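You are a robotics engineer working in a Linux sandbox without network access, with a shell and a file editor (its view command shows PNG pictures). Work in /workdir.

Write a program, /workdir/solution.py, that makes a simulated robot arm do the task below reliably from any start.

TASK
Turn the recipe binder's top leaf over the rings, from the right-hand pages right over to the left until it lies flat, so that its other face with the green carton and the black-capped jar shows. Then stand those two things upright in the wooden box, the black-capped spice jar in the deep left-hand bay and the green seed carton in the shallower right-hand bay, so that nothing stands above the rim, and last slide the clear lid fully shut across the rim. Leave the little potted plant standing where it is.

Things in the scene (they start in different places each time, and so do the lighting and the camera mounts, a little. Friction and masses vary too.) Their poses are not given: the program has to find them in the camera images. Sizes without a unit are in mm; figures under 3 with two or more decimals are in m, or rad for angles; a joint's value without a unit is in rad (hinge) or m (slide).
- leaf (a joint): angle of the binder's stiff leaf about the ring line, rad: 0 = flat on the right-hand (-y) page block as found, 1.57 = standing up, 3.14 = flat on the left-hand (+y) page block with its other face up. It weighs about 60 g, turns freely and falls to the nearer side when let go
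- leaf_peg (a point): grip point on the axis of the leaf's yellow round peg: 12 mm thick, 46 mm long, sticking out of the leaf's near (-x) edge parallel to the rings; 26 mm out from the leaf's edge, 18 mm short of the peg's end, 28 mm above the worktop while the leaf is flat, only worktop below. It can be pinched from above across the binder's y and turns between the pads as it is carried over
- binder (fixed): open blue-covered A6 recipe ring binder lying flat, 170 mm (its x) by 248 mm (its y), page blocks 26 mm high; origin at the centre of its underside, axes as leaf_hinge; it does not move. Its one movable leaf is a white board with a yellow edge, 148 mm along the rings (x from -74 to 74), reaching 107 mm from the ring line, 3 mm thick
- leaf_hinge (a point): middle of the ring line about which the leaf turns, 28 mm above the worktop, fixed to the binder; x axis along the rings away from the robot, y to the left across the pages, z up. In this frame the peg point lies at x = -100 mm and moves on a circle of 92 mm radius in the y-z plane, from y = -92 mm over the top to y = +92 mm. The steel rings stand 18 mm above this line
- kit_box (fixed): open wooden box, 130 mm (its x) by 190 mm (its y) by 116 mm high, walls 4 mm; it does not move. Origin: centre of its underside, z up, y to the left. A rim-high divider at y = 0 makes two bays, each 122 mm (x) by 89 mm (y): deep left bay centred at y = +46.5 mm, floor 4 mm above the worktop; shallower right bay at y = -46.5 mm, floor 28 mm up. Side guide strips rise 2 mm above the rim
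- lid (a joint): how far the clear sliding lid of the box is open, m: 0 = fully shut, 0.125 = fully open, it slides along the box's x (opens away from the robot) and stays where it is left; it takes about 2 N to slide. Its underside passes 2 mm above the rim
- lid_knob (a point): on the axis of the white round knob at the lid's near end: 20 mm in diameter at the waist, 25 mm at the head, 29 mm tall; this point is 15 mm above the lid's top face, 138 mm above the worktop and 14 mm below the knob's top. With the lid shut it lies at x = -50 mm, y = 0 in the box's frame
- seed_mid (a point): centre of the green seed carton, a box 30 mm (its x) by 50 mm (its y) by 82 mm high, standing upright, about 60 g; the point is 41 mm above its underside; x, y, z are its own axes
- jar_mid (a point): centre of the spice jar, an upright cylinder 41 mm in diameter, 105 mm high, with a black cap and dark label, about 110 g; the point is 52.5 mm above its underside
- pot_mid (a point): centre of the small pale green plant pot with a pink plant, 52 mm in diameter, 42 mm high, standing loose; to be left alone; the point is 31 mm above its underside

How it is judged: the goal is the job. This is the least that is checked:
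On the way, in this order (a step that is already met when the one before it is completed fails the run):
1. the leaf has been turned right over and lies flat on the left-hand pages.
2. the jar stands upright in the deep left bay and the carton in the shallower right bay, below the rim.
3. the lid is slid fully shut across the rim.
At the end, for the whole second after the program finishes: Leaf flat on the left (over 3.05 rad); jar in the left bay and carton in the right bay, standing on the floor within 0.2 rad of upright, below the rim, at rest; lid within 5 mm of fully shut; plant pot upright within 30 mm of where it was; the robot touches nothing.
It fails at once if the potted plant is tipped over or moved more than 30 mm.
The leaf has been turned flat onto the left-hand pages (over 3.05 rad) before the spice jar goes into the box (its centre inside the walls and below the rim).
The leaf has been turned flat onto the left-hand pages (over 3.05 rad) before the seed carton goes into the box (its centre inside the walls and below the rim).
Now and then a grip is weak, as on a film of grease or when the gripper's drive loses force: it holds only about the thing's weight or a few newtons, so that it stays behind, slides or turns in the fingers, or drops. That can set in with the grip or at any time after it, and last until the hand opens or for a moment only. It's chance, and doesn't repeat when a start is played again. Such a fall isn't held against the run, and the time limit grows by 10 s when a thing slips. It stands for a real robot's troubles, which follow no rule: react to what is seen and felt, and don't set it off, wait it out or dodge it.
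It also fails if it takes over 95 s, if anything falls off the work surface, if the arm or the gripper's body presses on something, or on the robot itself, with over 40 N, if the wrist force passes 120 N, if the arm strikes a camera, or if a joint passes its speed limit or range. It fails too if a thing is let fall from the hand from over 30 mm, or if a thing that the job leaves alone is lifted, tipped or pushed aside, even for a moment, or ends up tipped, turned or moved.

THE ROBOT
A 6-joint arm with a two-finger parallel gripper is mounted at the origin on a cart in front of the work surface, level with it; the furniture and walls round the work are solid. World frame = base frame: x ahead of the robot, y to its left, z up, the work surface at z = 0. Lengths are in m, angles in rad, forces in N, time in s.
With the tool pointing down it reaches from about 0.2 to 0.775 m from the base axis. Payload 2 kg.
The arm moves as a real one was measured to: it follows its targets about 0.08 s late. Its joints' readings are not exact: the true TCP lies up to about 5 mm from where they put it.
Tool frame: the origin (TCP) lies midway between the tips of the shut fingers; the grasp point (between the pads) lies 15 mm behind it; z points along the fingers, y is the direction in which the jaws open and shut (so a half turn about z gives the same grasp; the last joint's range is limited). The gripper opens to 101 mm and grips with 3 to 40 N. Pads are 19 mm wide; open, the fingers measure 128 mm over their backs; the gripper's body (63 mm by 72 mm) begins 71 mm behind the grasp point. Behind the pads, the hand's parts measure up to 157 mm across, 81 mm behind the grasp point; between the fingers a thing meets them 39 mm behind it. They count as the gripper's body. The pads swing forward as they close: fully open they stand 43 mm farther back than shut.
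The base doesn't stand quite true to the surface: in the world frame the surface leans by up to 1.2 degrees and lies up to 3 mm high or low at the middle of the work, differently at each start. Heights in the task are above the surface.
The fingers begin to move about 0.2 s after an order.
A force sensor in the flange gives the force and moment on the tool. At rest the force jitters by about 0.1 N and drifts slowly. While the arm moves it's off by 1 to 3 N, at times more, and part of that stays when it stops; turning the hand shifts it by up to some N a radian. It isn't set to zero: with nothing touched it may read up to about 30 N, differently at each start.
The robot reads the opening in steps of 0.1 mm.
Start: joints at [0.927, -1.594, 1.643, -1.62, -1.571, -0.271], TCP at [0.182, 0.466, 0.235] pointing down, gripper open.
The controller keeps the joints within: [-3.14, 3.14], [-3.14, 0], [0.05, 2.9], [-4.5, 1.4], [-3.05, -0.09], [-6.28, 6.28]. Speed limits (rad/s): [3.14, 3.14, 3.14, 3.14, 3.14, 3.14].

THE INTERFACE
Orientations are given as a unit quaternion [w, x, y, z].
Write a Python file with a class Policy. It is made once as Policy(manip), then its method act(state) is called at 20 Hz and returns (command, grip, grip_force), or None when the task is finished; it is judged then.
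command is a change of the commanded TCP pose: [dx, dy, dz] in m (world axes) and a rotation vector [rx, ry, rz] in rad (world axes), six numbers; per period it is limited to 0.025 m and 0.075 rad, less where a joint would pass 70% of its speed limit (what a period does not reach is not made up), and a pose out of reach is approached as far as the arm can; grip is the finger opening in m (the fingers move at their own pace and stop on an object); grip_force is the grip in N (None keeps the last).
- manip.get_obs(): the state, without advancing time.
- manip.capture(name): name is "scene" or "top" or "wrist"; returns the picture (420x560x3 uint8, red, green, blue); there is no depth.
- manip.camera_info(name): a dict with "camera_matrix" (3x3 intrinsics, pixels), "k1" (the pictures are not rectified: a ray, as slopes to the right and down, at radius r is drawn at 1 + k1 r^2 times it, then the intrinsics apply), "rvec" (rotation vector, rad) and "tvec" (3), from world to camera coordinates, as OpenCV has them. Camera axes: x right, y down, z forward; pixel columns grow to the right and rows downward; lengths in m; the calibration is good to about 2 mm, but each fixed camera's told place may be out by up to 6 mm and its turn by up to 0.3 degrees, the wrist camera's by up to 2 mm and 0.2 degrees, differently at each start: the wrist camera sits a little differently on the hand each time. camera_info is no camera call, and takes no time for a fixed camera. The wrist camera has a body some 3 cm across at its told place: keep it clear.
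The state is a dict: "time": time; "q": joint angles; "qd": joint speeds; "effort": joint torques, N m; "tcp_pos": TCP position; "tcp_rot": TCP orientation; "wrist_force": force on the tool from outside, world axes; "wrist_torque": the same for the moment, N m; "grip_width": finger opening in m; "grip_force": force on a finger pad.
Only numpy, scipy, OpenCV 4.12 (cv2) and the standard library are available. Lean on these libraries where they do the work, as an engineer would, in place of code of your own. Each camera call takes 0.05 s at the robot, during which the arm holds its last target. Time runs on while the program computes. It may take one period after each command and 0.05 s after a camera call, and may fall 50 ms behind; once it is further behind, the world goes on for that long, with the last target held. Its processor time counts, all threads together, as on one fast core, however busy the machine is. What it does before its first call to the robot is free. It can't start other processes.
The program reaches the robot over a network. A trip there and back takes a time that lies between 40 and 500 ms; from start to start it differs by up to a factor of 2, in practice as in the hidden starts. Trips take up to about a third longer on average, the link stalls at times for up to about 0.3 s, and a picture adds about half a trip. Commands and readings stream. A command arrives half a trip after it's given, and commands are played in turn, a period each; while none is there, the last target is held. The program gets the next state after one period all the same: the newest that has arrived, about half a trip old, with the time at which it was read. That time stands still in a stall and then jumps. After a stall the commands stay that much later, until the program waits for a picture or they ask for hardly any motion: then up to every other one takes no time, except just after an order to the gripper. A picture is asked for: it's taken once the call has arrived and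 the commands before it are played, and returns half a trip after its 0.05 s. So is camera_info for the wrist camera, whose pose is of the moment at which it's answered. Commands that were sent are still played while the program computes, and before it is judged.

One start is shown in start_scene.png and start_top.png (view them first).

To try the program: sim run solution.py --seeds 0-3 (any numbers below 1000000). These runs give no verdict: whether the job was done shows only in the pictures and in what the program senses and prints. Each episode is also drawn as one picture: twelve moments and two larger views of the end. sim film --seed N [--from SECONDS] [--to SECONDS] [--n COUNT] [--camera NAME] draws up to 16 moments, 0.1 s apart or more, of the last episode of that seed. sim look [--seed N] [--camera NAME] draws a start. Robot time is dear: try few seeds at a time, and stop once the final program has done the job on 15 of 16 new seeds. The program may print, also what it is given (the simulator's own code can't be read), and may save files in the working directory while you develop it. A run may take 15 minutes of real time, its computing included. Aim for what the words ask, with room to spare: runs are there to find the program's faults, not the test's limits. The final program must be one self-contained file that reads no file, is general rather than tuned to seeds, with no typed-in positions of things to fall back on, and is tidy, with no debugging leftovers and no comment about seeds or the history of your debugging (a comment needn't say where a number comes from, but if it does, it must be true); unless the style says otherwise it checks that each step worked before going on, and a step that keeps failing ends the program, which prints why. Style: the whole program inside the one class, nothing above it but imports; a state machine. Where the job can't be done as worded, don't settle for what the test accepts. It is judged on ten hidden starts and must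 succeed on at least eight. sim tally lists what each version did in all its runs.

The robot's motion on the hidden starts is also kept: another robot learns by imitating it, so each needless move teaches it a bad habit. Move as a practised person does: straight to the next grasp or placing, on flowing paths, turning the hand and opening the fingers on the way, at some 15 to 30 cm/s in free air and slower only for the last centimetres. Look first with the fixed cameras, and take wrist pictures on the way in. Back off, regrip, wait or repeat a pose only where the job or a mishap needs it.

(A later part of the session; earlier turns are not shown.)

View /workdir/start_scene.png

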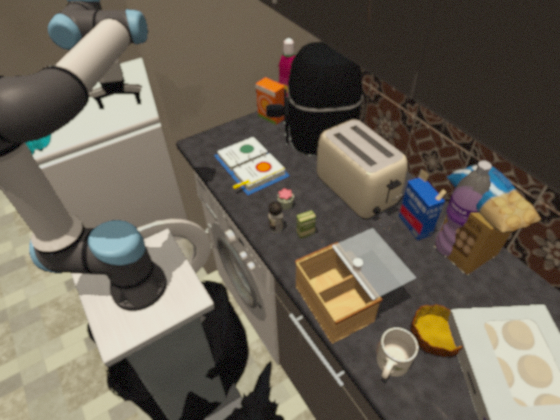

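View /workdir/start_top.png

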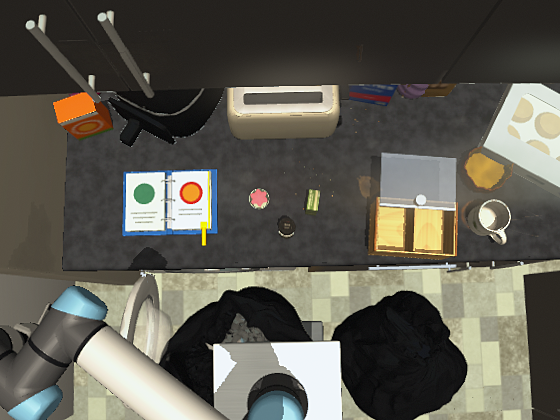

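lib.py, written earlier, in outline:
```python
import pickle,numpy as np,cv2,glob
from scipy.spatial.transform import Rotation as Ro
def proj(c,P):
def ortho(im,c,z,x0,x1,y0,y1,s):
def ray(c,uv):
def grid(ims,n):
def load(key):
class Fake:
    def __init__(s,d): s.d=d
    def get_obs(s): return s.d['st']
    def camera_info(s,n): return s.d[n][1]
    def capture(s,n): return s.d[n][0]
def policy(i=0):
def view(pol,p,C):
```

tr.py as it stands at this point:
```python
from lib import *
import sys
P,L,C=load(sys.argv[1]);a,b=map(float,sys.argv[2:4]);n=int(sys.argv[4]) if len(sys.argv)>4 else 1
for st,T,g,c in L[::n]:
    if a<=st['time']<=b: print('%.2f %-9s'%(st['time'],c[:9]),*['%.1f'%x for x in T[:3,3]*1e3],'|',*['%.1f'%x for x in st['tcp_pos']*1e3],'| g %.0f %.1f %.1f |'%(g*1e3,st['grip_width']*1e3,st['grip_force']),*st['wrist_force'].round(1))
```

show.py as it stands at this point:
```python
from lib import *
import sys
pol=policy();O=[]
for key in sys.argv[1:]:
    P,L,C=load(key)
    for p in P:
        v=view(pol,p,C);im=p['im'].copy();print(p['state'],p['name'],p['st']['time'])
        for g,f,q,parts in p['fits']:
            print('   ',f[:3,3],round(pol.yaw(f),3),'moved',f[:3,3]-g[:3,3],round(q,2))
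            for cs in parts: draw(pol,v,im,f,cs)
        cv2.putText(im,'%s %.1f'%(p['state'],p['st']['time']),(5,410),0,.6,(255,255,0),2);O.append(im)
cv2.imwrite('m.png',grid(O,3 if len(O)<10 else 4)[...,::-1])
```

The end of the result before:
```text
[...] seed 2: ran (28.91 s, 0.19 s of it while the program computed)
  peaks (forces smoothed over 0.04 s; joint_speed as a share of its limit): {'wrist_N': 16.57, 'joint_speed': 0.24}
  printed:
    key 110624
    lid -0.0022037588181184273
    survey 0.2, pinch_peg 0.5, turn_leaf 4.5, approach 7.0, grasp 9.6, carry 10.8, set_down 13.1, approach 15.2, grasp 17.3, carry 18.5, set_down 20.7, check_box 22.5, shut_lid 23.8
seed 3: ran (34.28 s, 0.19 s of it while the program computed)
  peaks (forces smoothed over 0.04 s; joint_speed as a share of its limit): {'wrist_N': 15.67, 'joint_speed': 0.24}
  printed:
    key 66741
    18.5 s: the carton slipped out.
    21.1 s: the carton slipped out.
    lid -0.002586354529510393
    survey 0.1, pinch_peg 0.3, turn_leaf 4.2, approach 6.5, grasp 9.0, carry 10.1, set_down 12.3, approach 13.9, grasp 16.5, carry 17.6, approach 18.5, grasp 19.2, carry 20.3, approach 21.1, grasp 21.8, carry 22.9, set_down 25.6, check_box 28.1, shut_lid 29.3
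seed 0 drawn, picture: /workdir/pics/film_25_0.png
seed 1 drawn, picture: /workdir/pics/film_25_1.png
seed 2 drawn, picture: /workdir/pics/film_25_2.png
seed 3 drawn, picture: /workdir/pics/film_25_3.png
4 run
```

```bash
cd /workdir; cat > plot.py <<'E'
from lib import *
import sys
O=[]
for key in sys.argv[1:]:
    P,L,C=load(key);H=260 if len(sys.argv)<7 else 170;im=np.full((H,1900,3),255,np.uint8);t=np.array([l[0]['time'] for l in L]);x=t/max(34,t[-1])*1890
    F=np.array([l[0]['wrist_force'] for l in L]);F-=F[50]
    def ln(y,c): cv2.polylines(im,[np.int32(np.c_[x,H*(1-y)])],False,c,1,cv2.LINE_AA)
    for f in (-20,-10,0,10,20): ln(0*x+.5+f/60,(220,220,220))
    for i,c in enumerate([(0,0,255),(0,160,0),(255,0,0)]): ln(.5+F[:,i]/60,c)
    ln(np.array([l[0]['grip_width'] for l in L])*4+.01,(0,0,0));ln(np.array([l[0]['grip_force'] for l in L])/60+.01,(0,140,255));ln(np.array([l[0]['tcp_pos'][2] for l in L])*4,(200,100,200))
    for i in range(1,len(L)):
        if L[i][3]!=L[i-1][3]: cv2.putText(im,'|'+L[i][3][:8],(int(x[i]),12),0,.4,(0,0,0))
    cv2.putText(im,key,(0,30),0,.5,(0,0,0));im[-1]=0;O.append(im)
cv2.imwrite('m2.png',np.vstack(O))
E
python3 plot.py $(grep key out | awk '{print $2}'); python3 tr.py 66741 17.3 21.5 2; python3 show.py $(grep key out | awk '{print $2}') | grep -A1 wrist | grep -v '^--' | paste - -
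```

View /workdir/m2.png

View /workdir/pics/film_25_3.png

```text
17.33 grasp     504.5 32.3 49.4 | 504.5 32.3 49.3 | g 0 52.0 0.0 | 5.3 -1.7 0.5
17.44 grasp     504.5 32.3 49.4 | 504.5 32.3 49.3 | g 0 45.9 0.0 | 5.0 -1.5 0.8
17.55 grasp     504.5 32.3 49.4 | 504.5 32.3 49.4 | g 0 32.1 0.0 | 5.2 -1.7 0.4
17.66 carry     504.5 32.3 53.9 | 504.6 32.3 49.4 | g 0 29.9 14.4 | 5.2 -1.8 1.8
17.75 carry     504.5 32.3 67.2 | 504.6 32.3 49.5 | g 0 29.9 14.4 | 5.5 -1.7 1.7
17.85 carry     504.5 32.3 89.4 | 504.3 32.3 51.4 | g 0 30.0 5.6 | 4.7 -0.7 -0.5
17.96 carry     504.5 32.3 117.1 | 504.2 32.3 60.8 | g 0 30.0 4.4 | 4.7 -2.0 -1.2
18.05 carry     504.5 32.2 144.9 | 504.2 32.3 77.2 | g 0 29.9 4.9 | 4.8 -1.9 -1.8
18.16 carry     504.5 32.2 144.9 | 504.5 32.3 105.0 | g 0 12.4 0.0 | 5.8 -3.5 -0.1
18.51 approach  504.5 32.3 140.5 | 504.6 32.2 145.0 | g 0 -0.0 0.0 | 5.6 -2.2 -0.2
18.60 approach  504.5 32.3 127.1 | 504.5 32.2 144.9 | g 0 -0.0 0.0 | 5.5 -1.9 -0.1
18.68 approach  504.5 32.3 113.8 | 504.6 32.2 143.8 | g 52 -0.0 0.0 | 5.2 -1.4 0.6
18.81 approach  504.5 32.3 109.4 | 504.9 32.2 133.5 | g 52 -0.0 0.0 | 5.1 -1.6 0.9
18.91 approach  504.5 32.3 109.4 | 504.5 32.3 119.1 | g 52 -0.0 0.0 | 6.1 -1.4 0.1
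19.23 grasp     504.9 32.3 105.0 | 504.5 32.3 109.3 | g 52 24.1 0.0 | 4.9 -1.7 0.6
19.33 grasp     505.8 32.2 92.0 | 504.6 32.3 109.3 | g 52 36.7 0.0 | 5.0 -1.9 1.3
19.42 grasp     506.5 32.2 72.0 | 504.9 32.3 107.4 | g 52 47.4 0.0 | 5.2 -2.3 1.4
19.52 grasp     506.5 32.2 58.3 | 505.8 32.2 98.1 | g 52 52.0 0.0 | 6.5 -2.3 1.6
19.63 grasp     506.5 32.2 50.1 | 506.6 32.2 79.2 | g 52 52.0 0.0 | 6.2 -1.6 0.8
19.73 grasp     506.5 32.2 49.0 | 506.3 32.3 63.7 | g 0 52.0 0.0 | 5.5 -1.7 0.4
19.83 grasp     506.5 32.2 49.0 | 506.3 32.3 52.5 | g 0 52.0 0.0 | 6.2 -2.5 -0.0
19.91 grasp     506.5 32.2 49.0 | 506.3 32.2 49.5 | g 0 52.0 0.0 | 5.0 -1.4 0.1
20.03 grasp     506.5 32.2 49.0 | 506.5 32.2 49.0 | g 0 52.0 0.0 | 5.0 -1.3 0.8
20.13 grasp     506.5 32.2 49.0 | 506.5 32.2 49.0 | g 0 42.8 0.0 | 5.1 -1.3 0.5
20.23 grasp     506.5 32.2 49.0 | 506.5 32.2 49.0 | g 0 30.1 2.4 | 4.5 -2.0 3.0
20.32 carry     506.5 32.2 53.6 | 506.6 32.2 49.1 | g 0 29.9 13.9 | 5.5 -1.8 1.7
20.43 carry     506.5 32.2 66.9 | 506.6 32.2 49.2 | g 0 29.9 13.7 | 5.3 -1.8 0.1
20.52 carry     506.5 32.2 89.1 | 506.3 32.3 51.5 | g 0 30.1 1.9 | 5.3 -1.8 -0.3
20.62 carry     506.5 32.2 116.9 | 506.2 32.3 60.5 | g 0 30.1 1.2 | 5.1 -1.9 -2.2
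20.73 carry     506.5 32.2 144.8 | 506.3 32.2 80.6 | g 0 30.0 1.3 | 3.8 -2.4 0.0
20.83 carry     506.5 32.2 144.8 | 506.4 32.2 104.9 | g 0 12.9 0.0 | 6.1 -2.3 -0.1
21.16 approach  506.5 32.2 140.3 | 506.6 32.2 144.9 | g 0 -0.0 0.0 | 5.2 -1.8 -0.1
21.27 approach  506.5 32.2 126.9 | 506.5 32.2 144.7 | g 0 -0.0 0.0 | 5.0 -1.5 -0.1
21.36 approach  506.5 32.2 113.5 | 506.7 32.2 142.3 | g 52 -0.0 0.0 | 5.1 -1.4 1.2
21.45 approach  506.5 32.2 109.0 | 506.8 32.2 133.3 | g 52 -0.0 0.0 | 4.9 -1.0 1.1
pinch_peg wrist 3.2	    [0.5194 0.2513 0.0055] -0.193 moved [-0.0078 -0.0013  0.0055] 0.9
approach wrist 9.45	    [0.5028 0.0223 0.0549] 1.593 moved [-0.0071  0.0003  0.0024] 0.72
carry wrist 12.9833	    [ 0.4386 -0.2963  0.0033] 0.068 moved [-0.0026  0.0005  0.0033] 1.0
approach wrist 18.1333	    [ 0.4923 -0.1045  0.0409] 1.864 moved [-0.0076 -0.0018 -0.0001] 0.9
carry wrist 21.5583	    [ 0.4378 -0.2977  0.0037] 0.07 moved [-0.0008 -0.0014  0.0004] 1.0
check_box wrist 26.0583	    [ 0.4387 -0.2969  0.0034] 0.071 moved [ 0.0009  0.0008 -0.0003] 1.0
shut_lid wrist 30.4083	    [ 0.3867 -0.3016  0.1554] 0.071 moved [-0.0021 -0.0011 -0.    ] 0.71
pinch_peg wrist 2.9167	    [0.5175 0.3077 0.0034] 0.182 moved [ 0.0032 -0.0055  0.0034] 0.99
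approach wrist 9.3	    [0.5037 0.0223 0.0522] 1.652 moved [ 0.0046 -0.005  -0.0003] 0.67
carry wrist 12.9583	    [ 0.4234 -0.3289  0.0039] -0.029 moved [ 0.0072 -0.0065  0.0039] 1.0
approach wrist 17.0	    [ 0.4187 -0.0299  0.0385] 1.46 moved [ 0.0011 -0.0063 -0.0025] 0.89
carry wrist 20.7083	    [ 0.4217 -0.329   0.0036] -0.034 moved [-0.0017 -0.0001 -0.0003] 1.0
check_box wrist 24.3083	    [ 0.422  -0.3289  0.0037] -0.032 moved [0.0003 0.0001 0.0001] 1.0
shut_lid wrist 28.1167	    [ 0.3712 -0.3272  0.1557] -0.032 moved [-0.0008  0.0001 -0.    ] 1.0
pinch_peg wrist 3.1417	    [0.5115 0.2542 0.008 ] -0.161 moved [-0.0068 -0.0024  0.008 ] 0.99
approach wrist 9.5917	    [ 0.426  -0.0375  0.0503] 1.054 moved [-0.0082 -0.0024 -0.0022] 0.9
carry wrist 13.05	    [ 0.4303 -0.3099 -0.0012] -0.136 moved [-0.005  -0.0018 -0.0012] 1.0
approach wrist 17.3333	    [ 0.5063 -0.1104  0.0405] 1.545 moved [-0.0078 -0.0021 -0.0005] 0.92
carry wrist 20.7333	    [ 0.4294 -0.3116 -0.0015] -0.135 moved [-0.001  -0.0018 -0.0003] 1.0
check_box wrist 23.7917	    [ 0.4304 -0.3107 -0.0014] -0.131 moved [0.001  0.0009 0.0001] 1.0
shut_lid wrist 27.5417	    [ 0.3785 -0.3044  0.1506] -0.131 moved [-0.0023 -0.0002 -0.    ] 0.74
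pinch_peg wrist 2.8417	    [0.5086 0.2496 0.005 ] 0.033 moved [0.0011 0.005  0.005 ] 0.94
approach wrist 8.9917	    [ 0.4213 -0.0411  0.0537] 1.711 moved [0.0013 0.0044 0.0012] 0.88
carry wrist 12.2917	    [ 0.4127 -0.3306 -0.001 ] -0.105 moved [-0.0007  0.0037 -0.001 ] 1.0
approach wrist 16.4583	    [0.5045 0.0323 0.0384] 1.514 moved [-0.0035  0.0047 -0.0026] 0.9
carry wrist 18.4583	approach wrist 19.1833
    [0.5065 0.0322 0.038 ] 1.522 moved [ 0.002  -0.     -0.0003] 0.92	carry wrist 21.1167
approach wrist 21.8167	    [0.5062 0.0323 0.0373] 1.525 moved [-0.0003  0.0001 -0.0007] 0.97
carry wrist 25.5667	    [ 0.4132 -0.3308 -0.0008] -0.095 moved [ 0.0005 -0.0002  0.0002] 1.0
check_box wrist 29.2833	    [ 0.4131 -0.3304 -0.0011] -0.102 moved [-0.      0.0004 -0.0003] 1.0
shut_lid wrist 32.925	    [ 0.3608 -0.3253  0.1509] -0.102 moved [-0.0026  0.     -0.    ] 0.73
```

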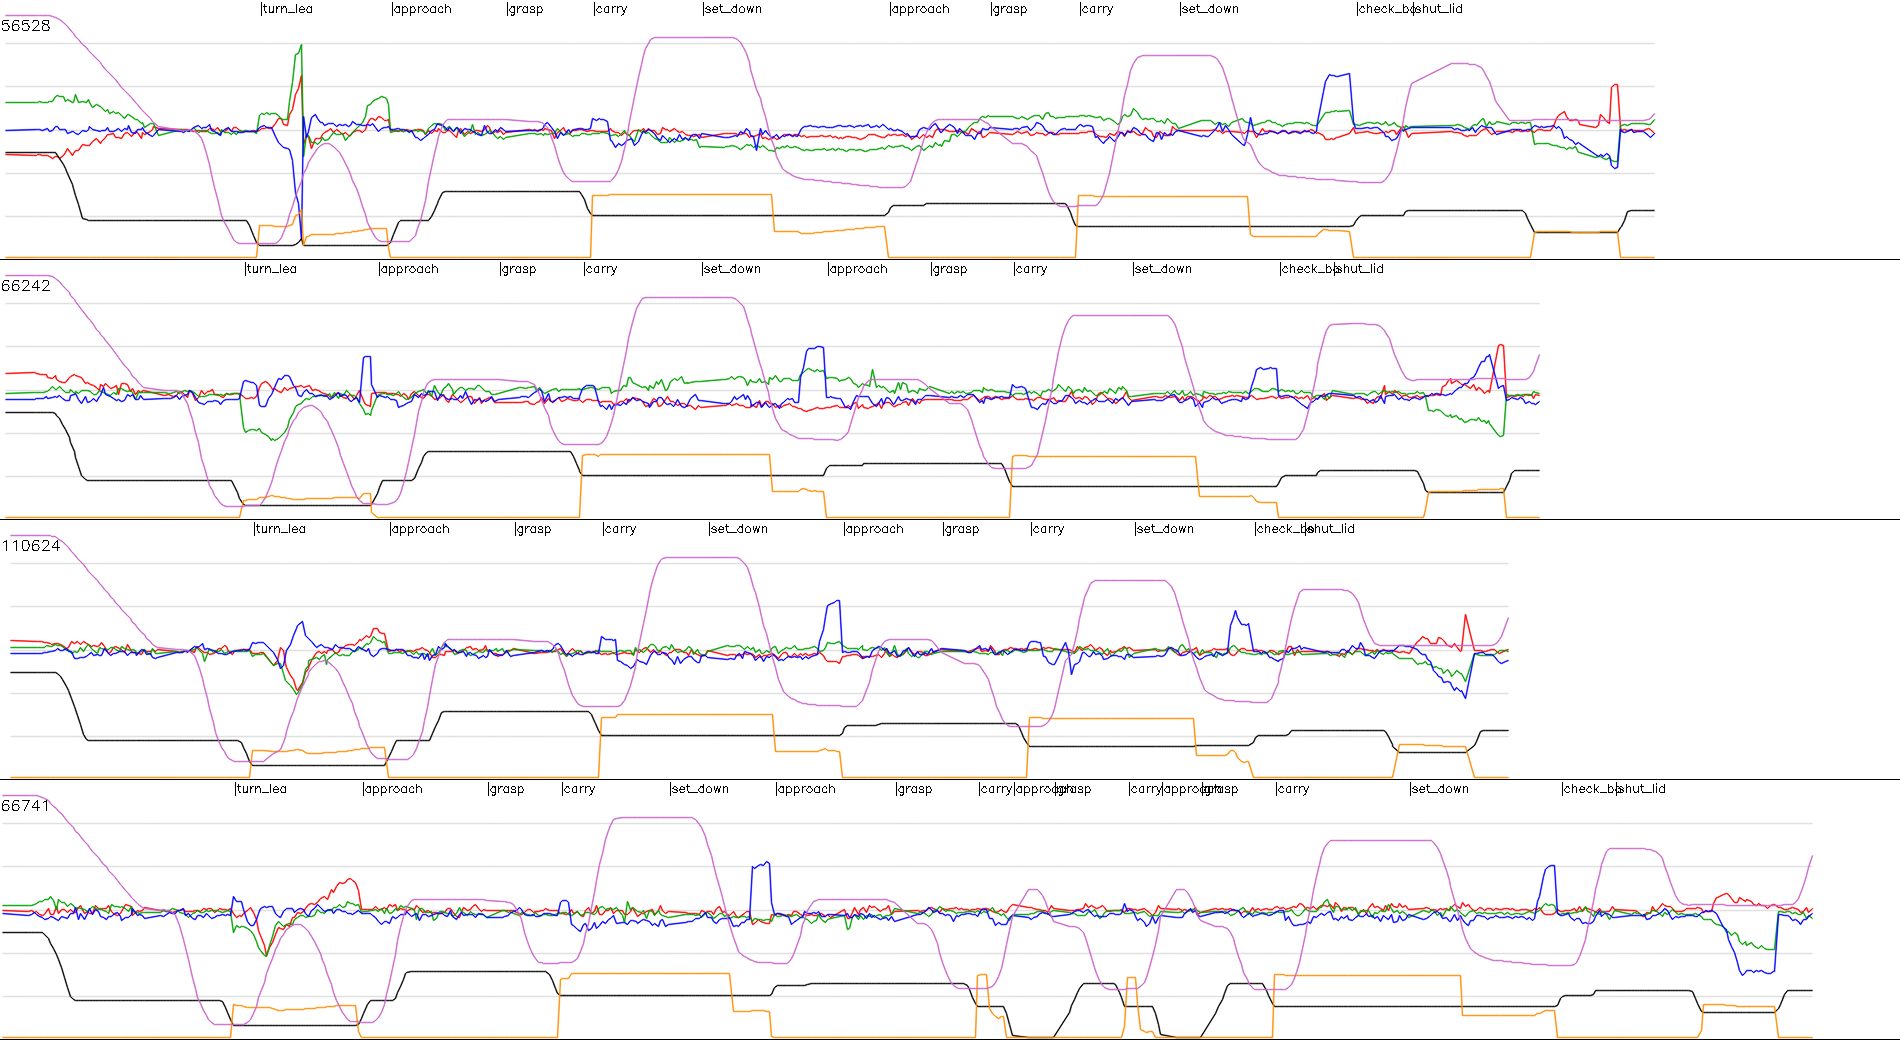

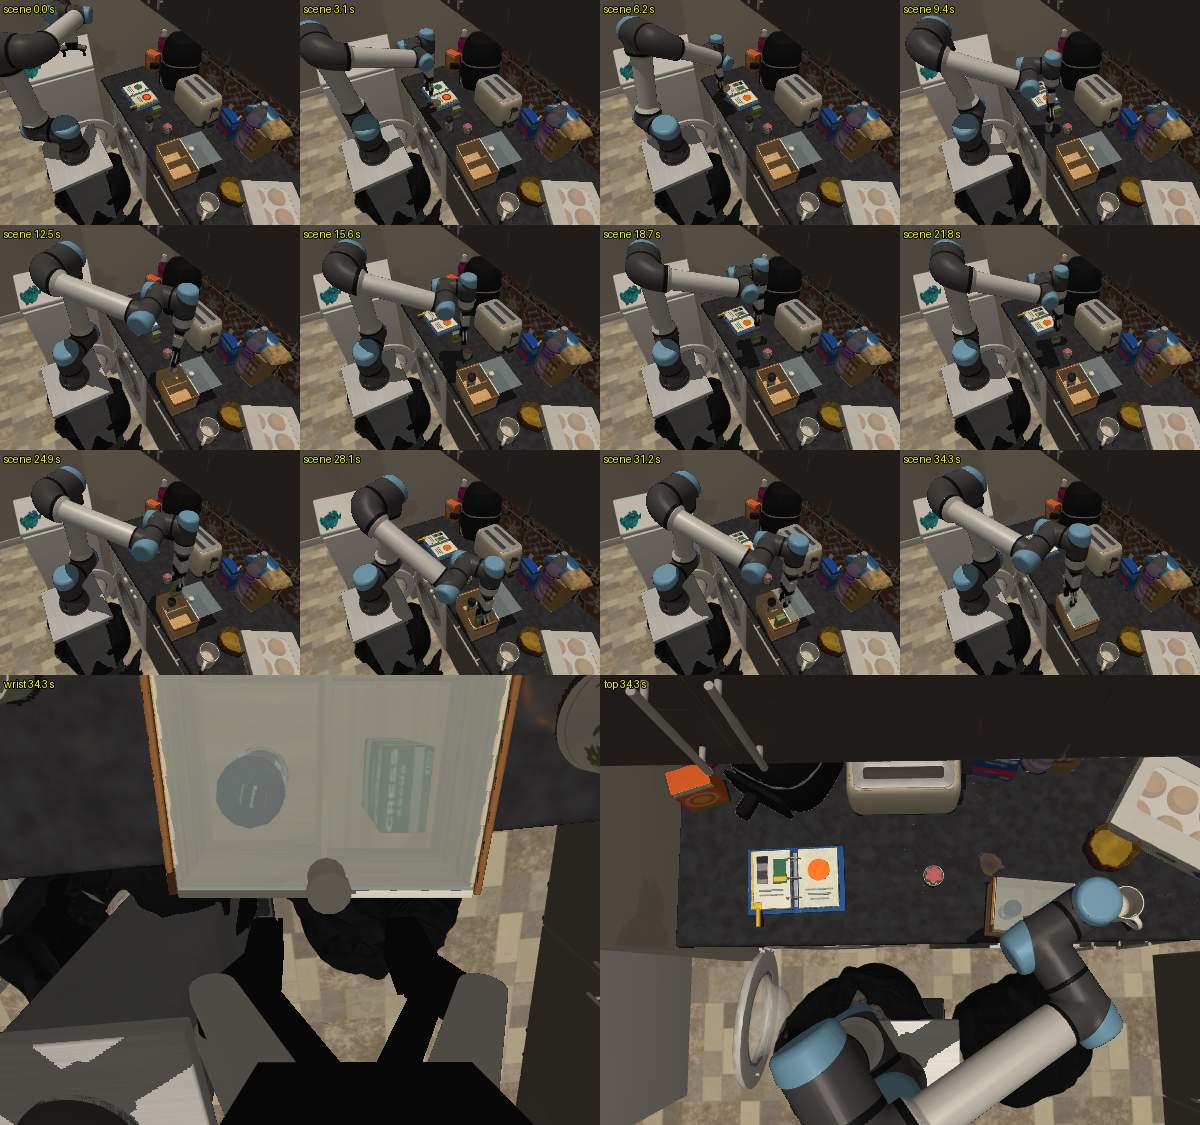

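```bash
cd /workdir; cat > td.py <<'E'
from lib import *
import sys
pol=policy()
for k in sys.argv[1:]:
    P,L,C=load(k);S=[l[3] for l in L];bz=[p for p in P if p['state']=='pinch_peg'][0]['fits'][0][1][2,3]
    for i in range(1,len(L)):
        if S[i]=='carry' and S[i-1]=='grasp': g=L[i][0];pa=[p for p in P if p['state']=='approach' and p['st']['time']<g['time']][-1]
        if S[i]=='set_down' and S[i-1]!='set_down':
            pb=[p for p in P if p['state']=='carry' and p['st']['time']<L[i+3][0]['time']][-1];f0=pb['st']['wrist_force'][2]
            jar=g['grip_width']>.035;box=pb['fits'][0][1][2,3]
            c=next((l[0] for l in L[i:i+80] if l[0]['tcp_pos'][2]<.092 and l[0]['wrist_force'][2]-f0>3),None)
            if c is None: print(k,'no touch');continue
            true=box+(.004 if jar else .028)-(c['tcp_pos'][2]-g['tcp_pos'][2]);est=pa['fits'][0][1][2,3]-(.0525 if jar else .041)
            print(k,'jar' if jar else 'car','binder %.1f box %.1f true %.1f est %.1f err %.1f'%tuple(1e3*np.array([bz,box,true,est,est-true])),g['tcp_pos'][:2])
E
python3 td.py $(grep key out | awk '{print $2}'); python3 -c "
from lib import *
P,L,C=load(66741);st=L[100][0];T=np.eye(4)
for q,d,a,al in zip(st['q'],[.1625,0,0,.1333,.0997,.0996],[0,-.425,-.3922,0,0,0],[np.pi/2,0,0,np.pi/2,-np.pi/2,0]):
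    A=np.eye(4);A[:3,:3]=Ro.from_euler('ZX',[q,al]).as_matrix();A[:3,3]=a*np.cos(q),a*np.sin(q),d;T=T@A;print(T[:3,3])
print(st['tcp_pos'])
O=[]
for k in (56528,66242,110624,66741):
    P,L,C=load(k)
    O+=[cv2.resize(p['im'][50:260,190:430],None,fx=2,fy=2) for p in (P[2],P[-2],P[-1])]
cv2.imwrite('m.png',grid(O[0::3]+O[1::3]+O[2::3],4)[...,::-1])
"
```

View /workdir/m.png

```text
56528 no touch
56528 car binder 5.5 box 3.7 true 6.2 est -0.1 err -6.3 [ 0.4924 -0.1045]
66242 jar binder 3.4 box 3.9 true 2.0 est -0.3 err -2.3 [0.5039 0.0222]
66242 car binder 3.4 box 3.6 true 2.3 est -2.5 err -4.8 [ 0.4188 -0.03  ]
110624 jar binder 8.0 box -1.2 true 1.6 est -2.2 err -3.8 [ 0.4262 -0.0376]
110624 car binder 8.0 box -1.5 true 2.2 est -0.5 err -2.6 [ 0.5065 -0.1105]
66741 jar binder 5.0 box -1.0 true 0.8 est 1.2 err 0.4 [ 0.4214 -0.0412]
66741 car binder 5.0 box -0.8 true 3.3 est -3.7 err -7.0 [0.5063 0.0323]
[0.     0.     0.1625]
[-0.0299 -0.0118  0.5863]
[-0.3611 -0.1425  0.4218]
[-0.3122 -0.2665  0.4218]
[-0.4049 -0.3031  0.4219]
[-0.405  -0.3031  0.3223]
[0.4051 0.3038 0.089 ]
```

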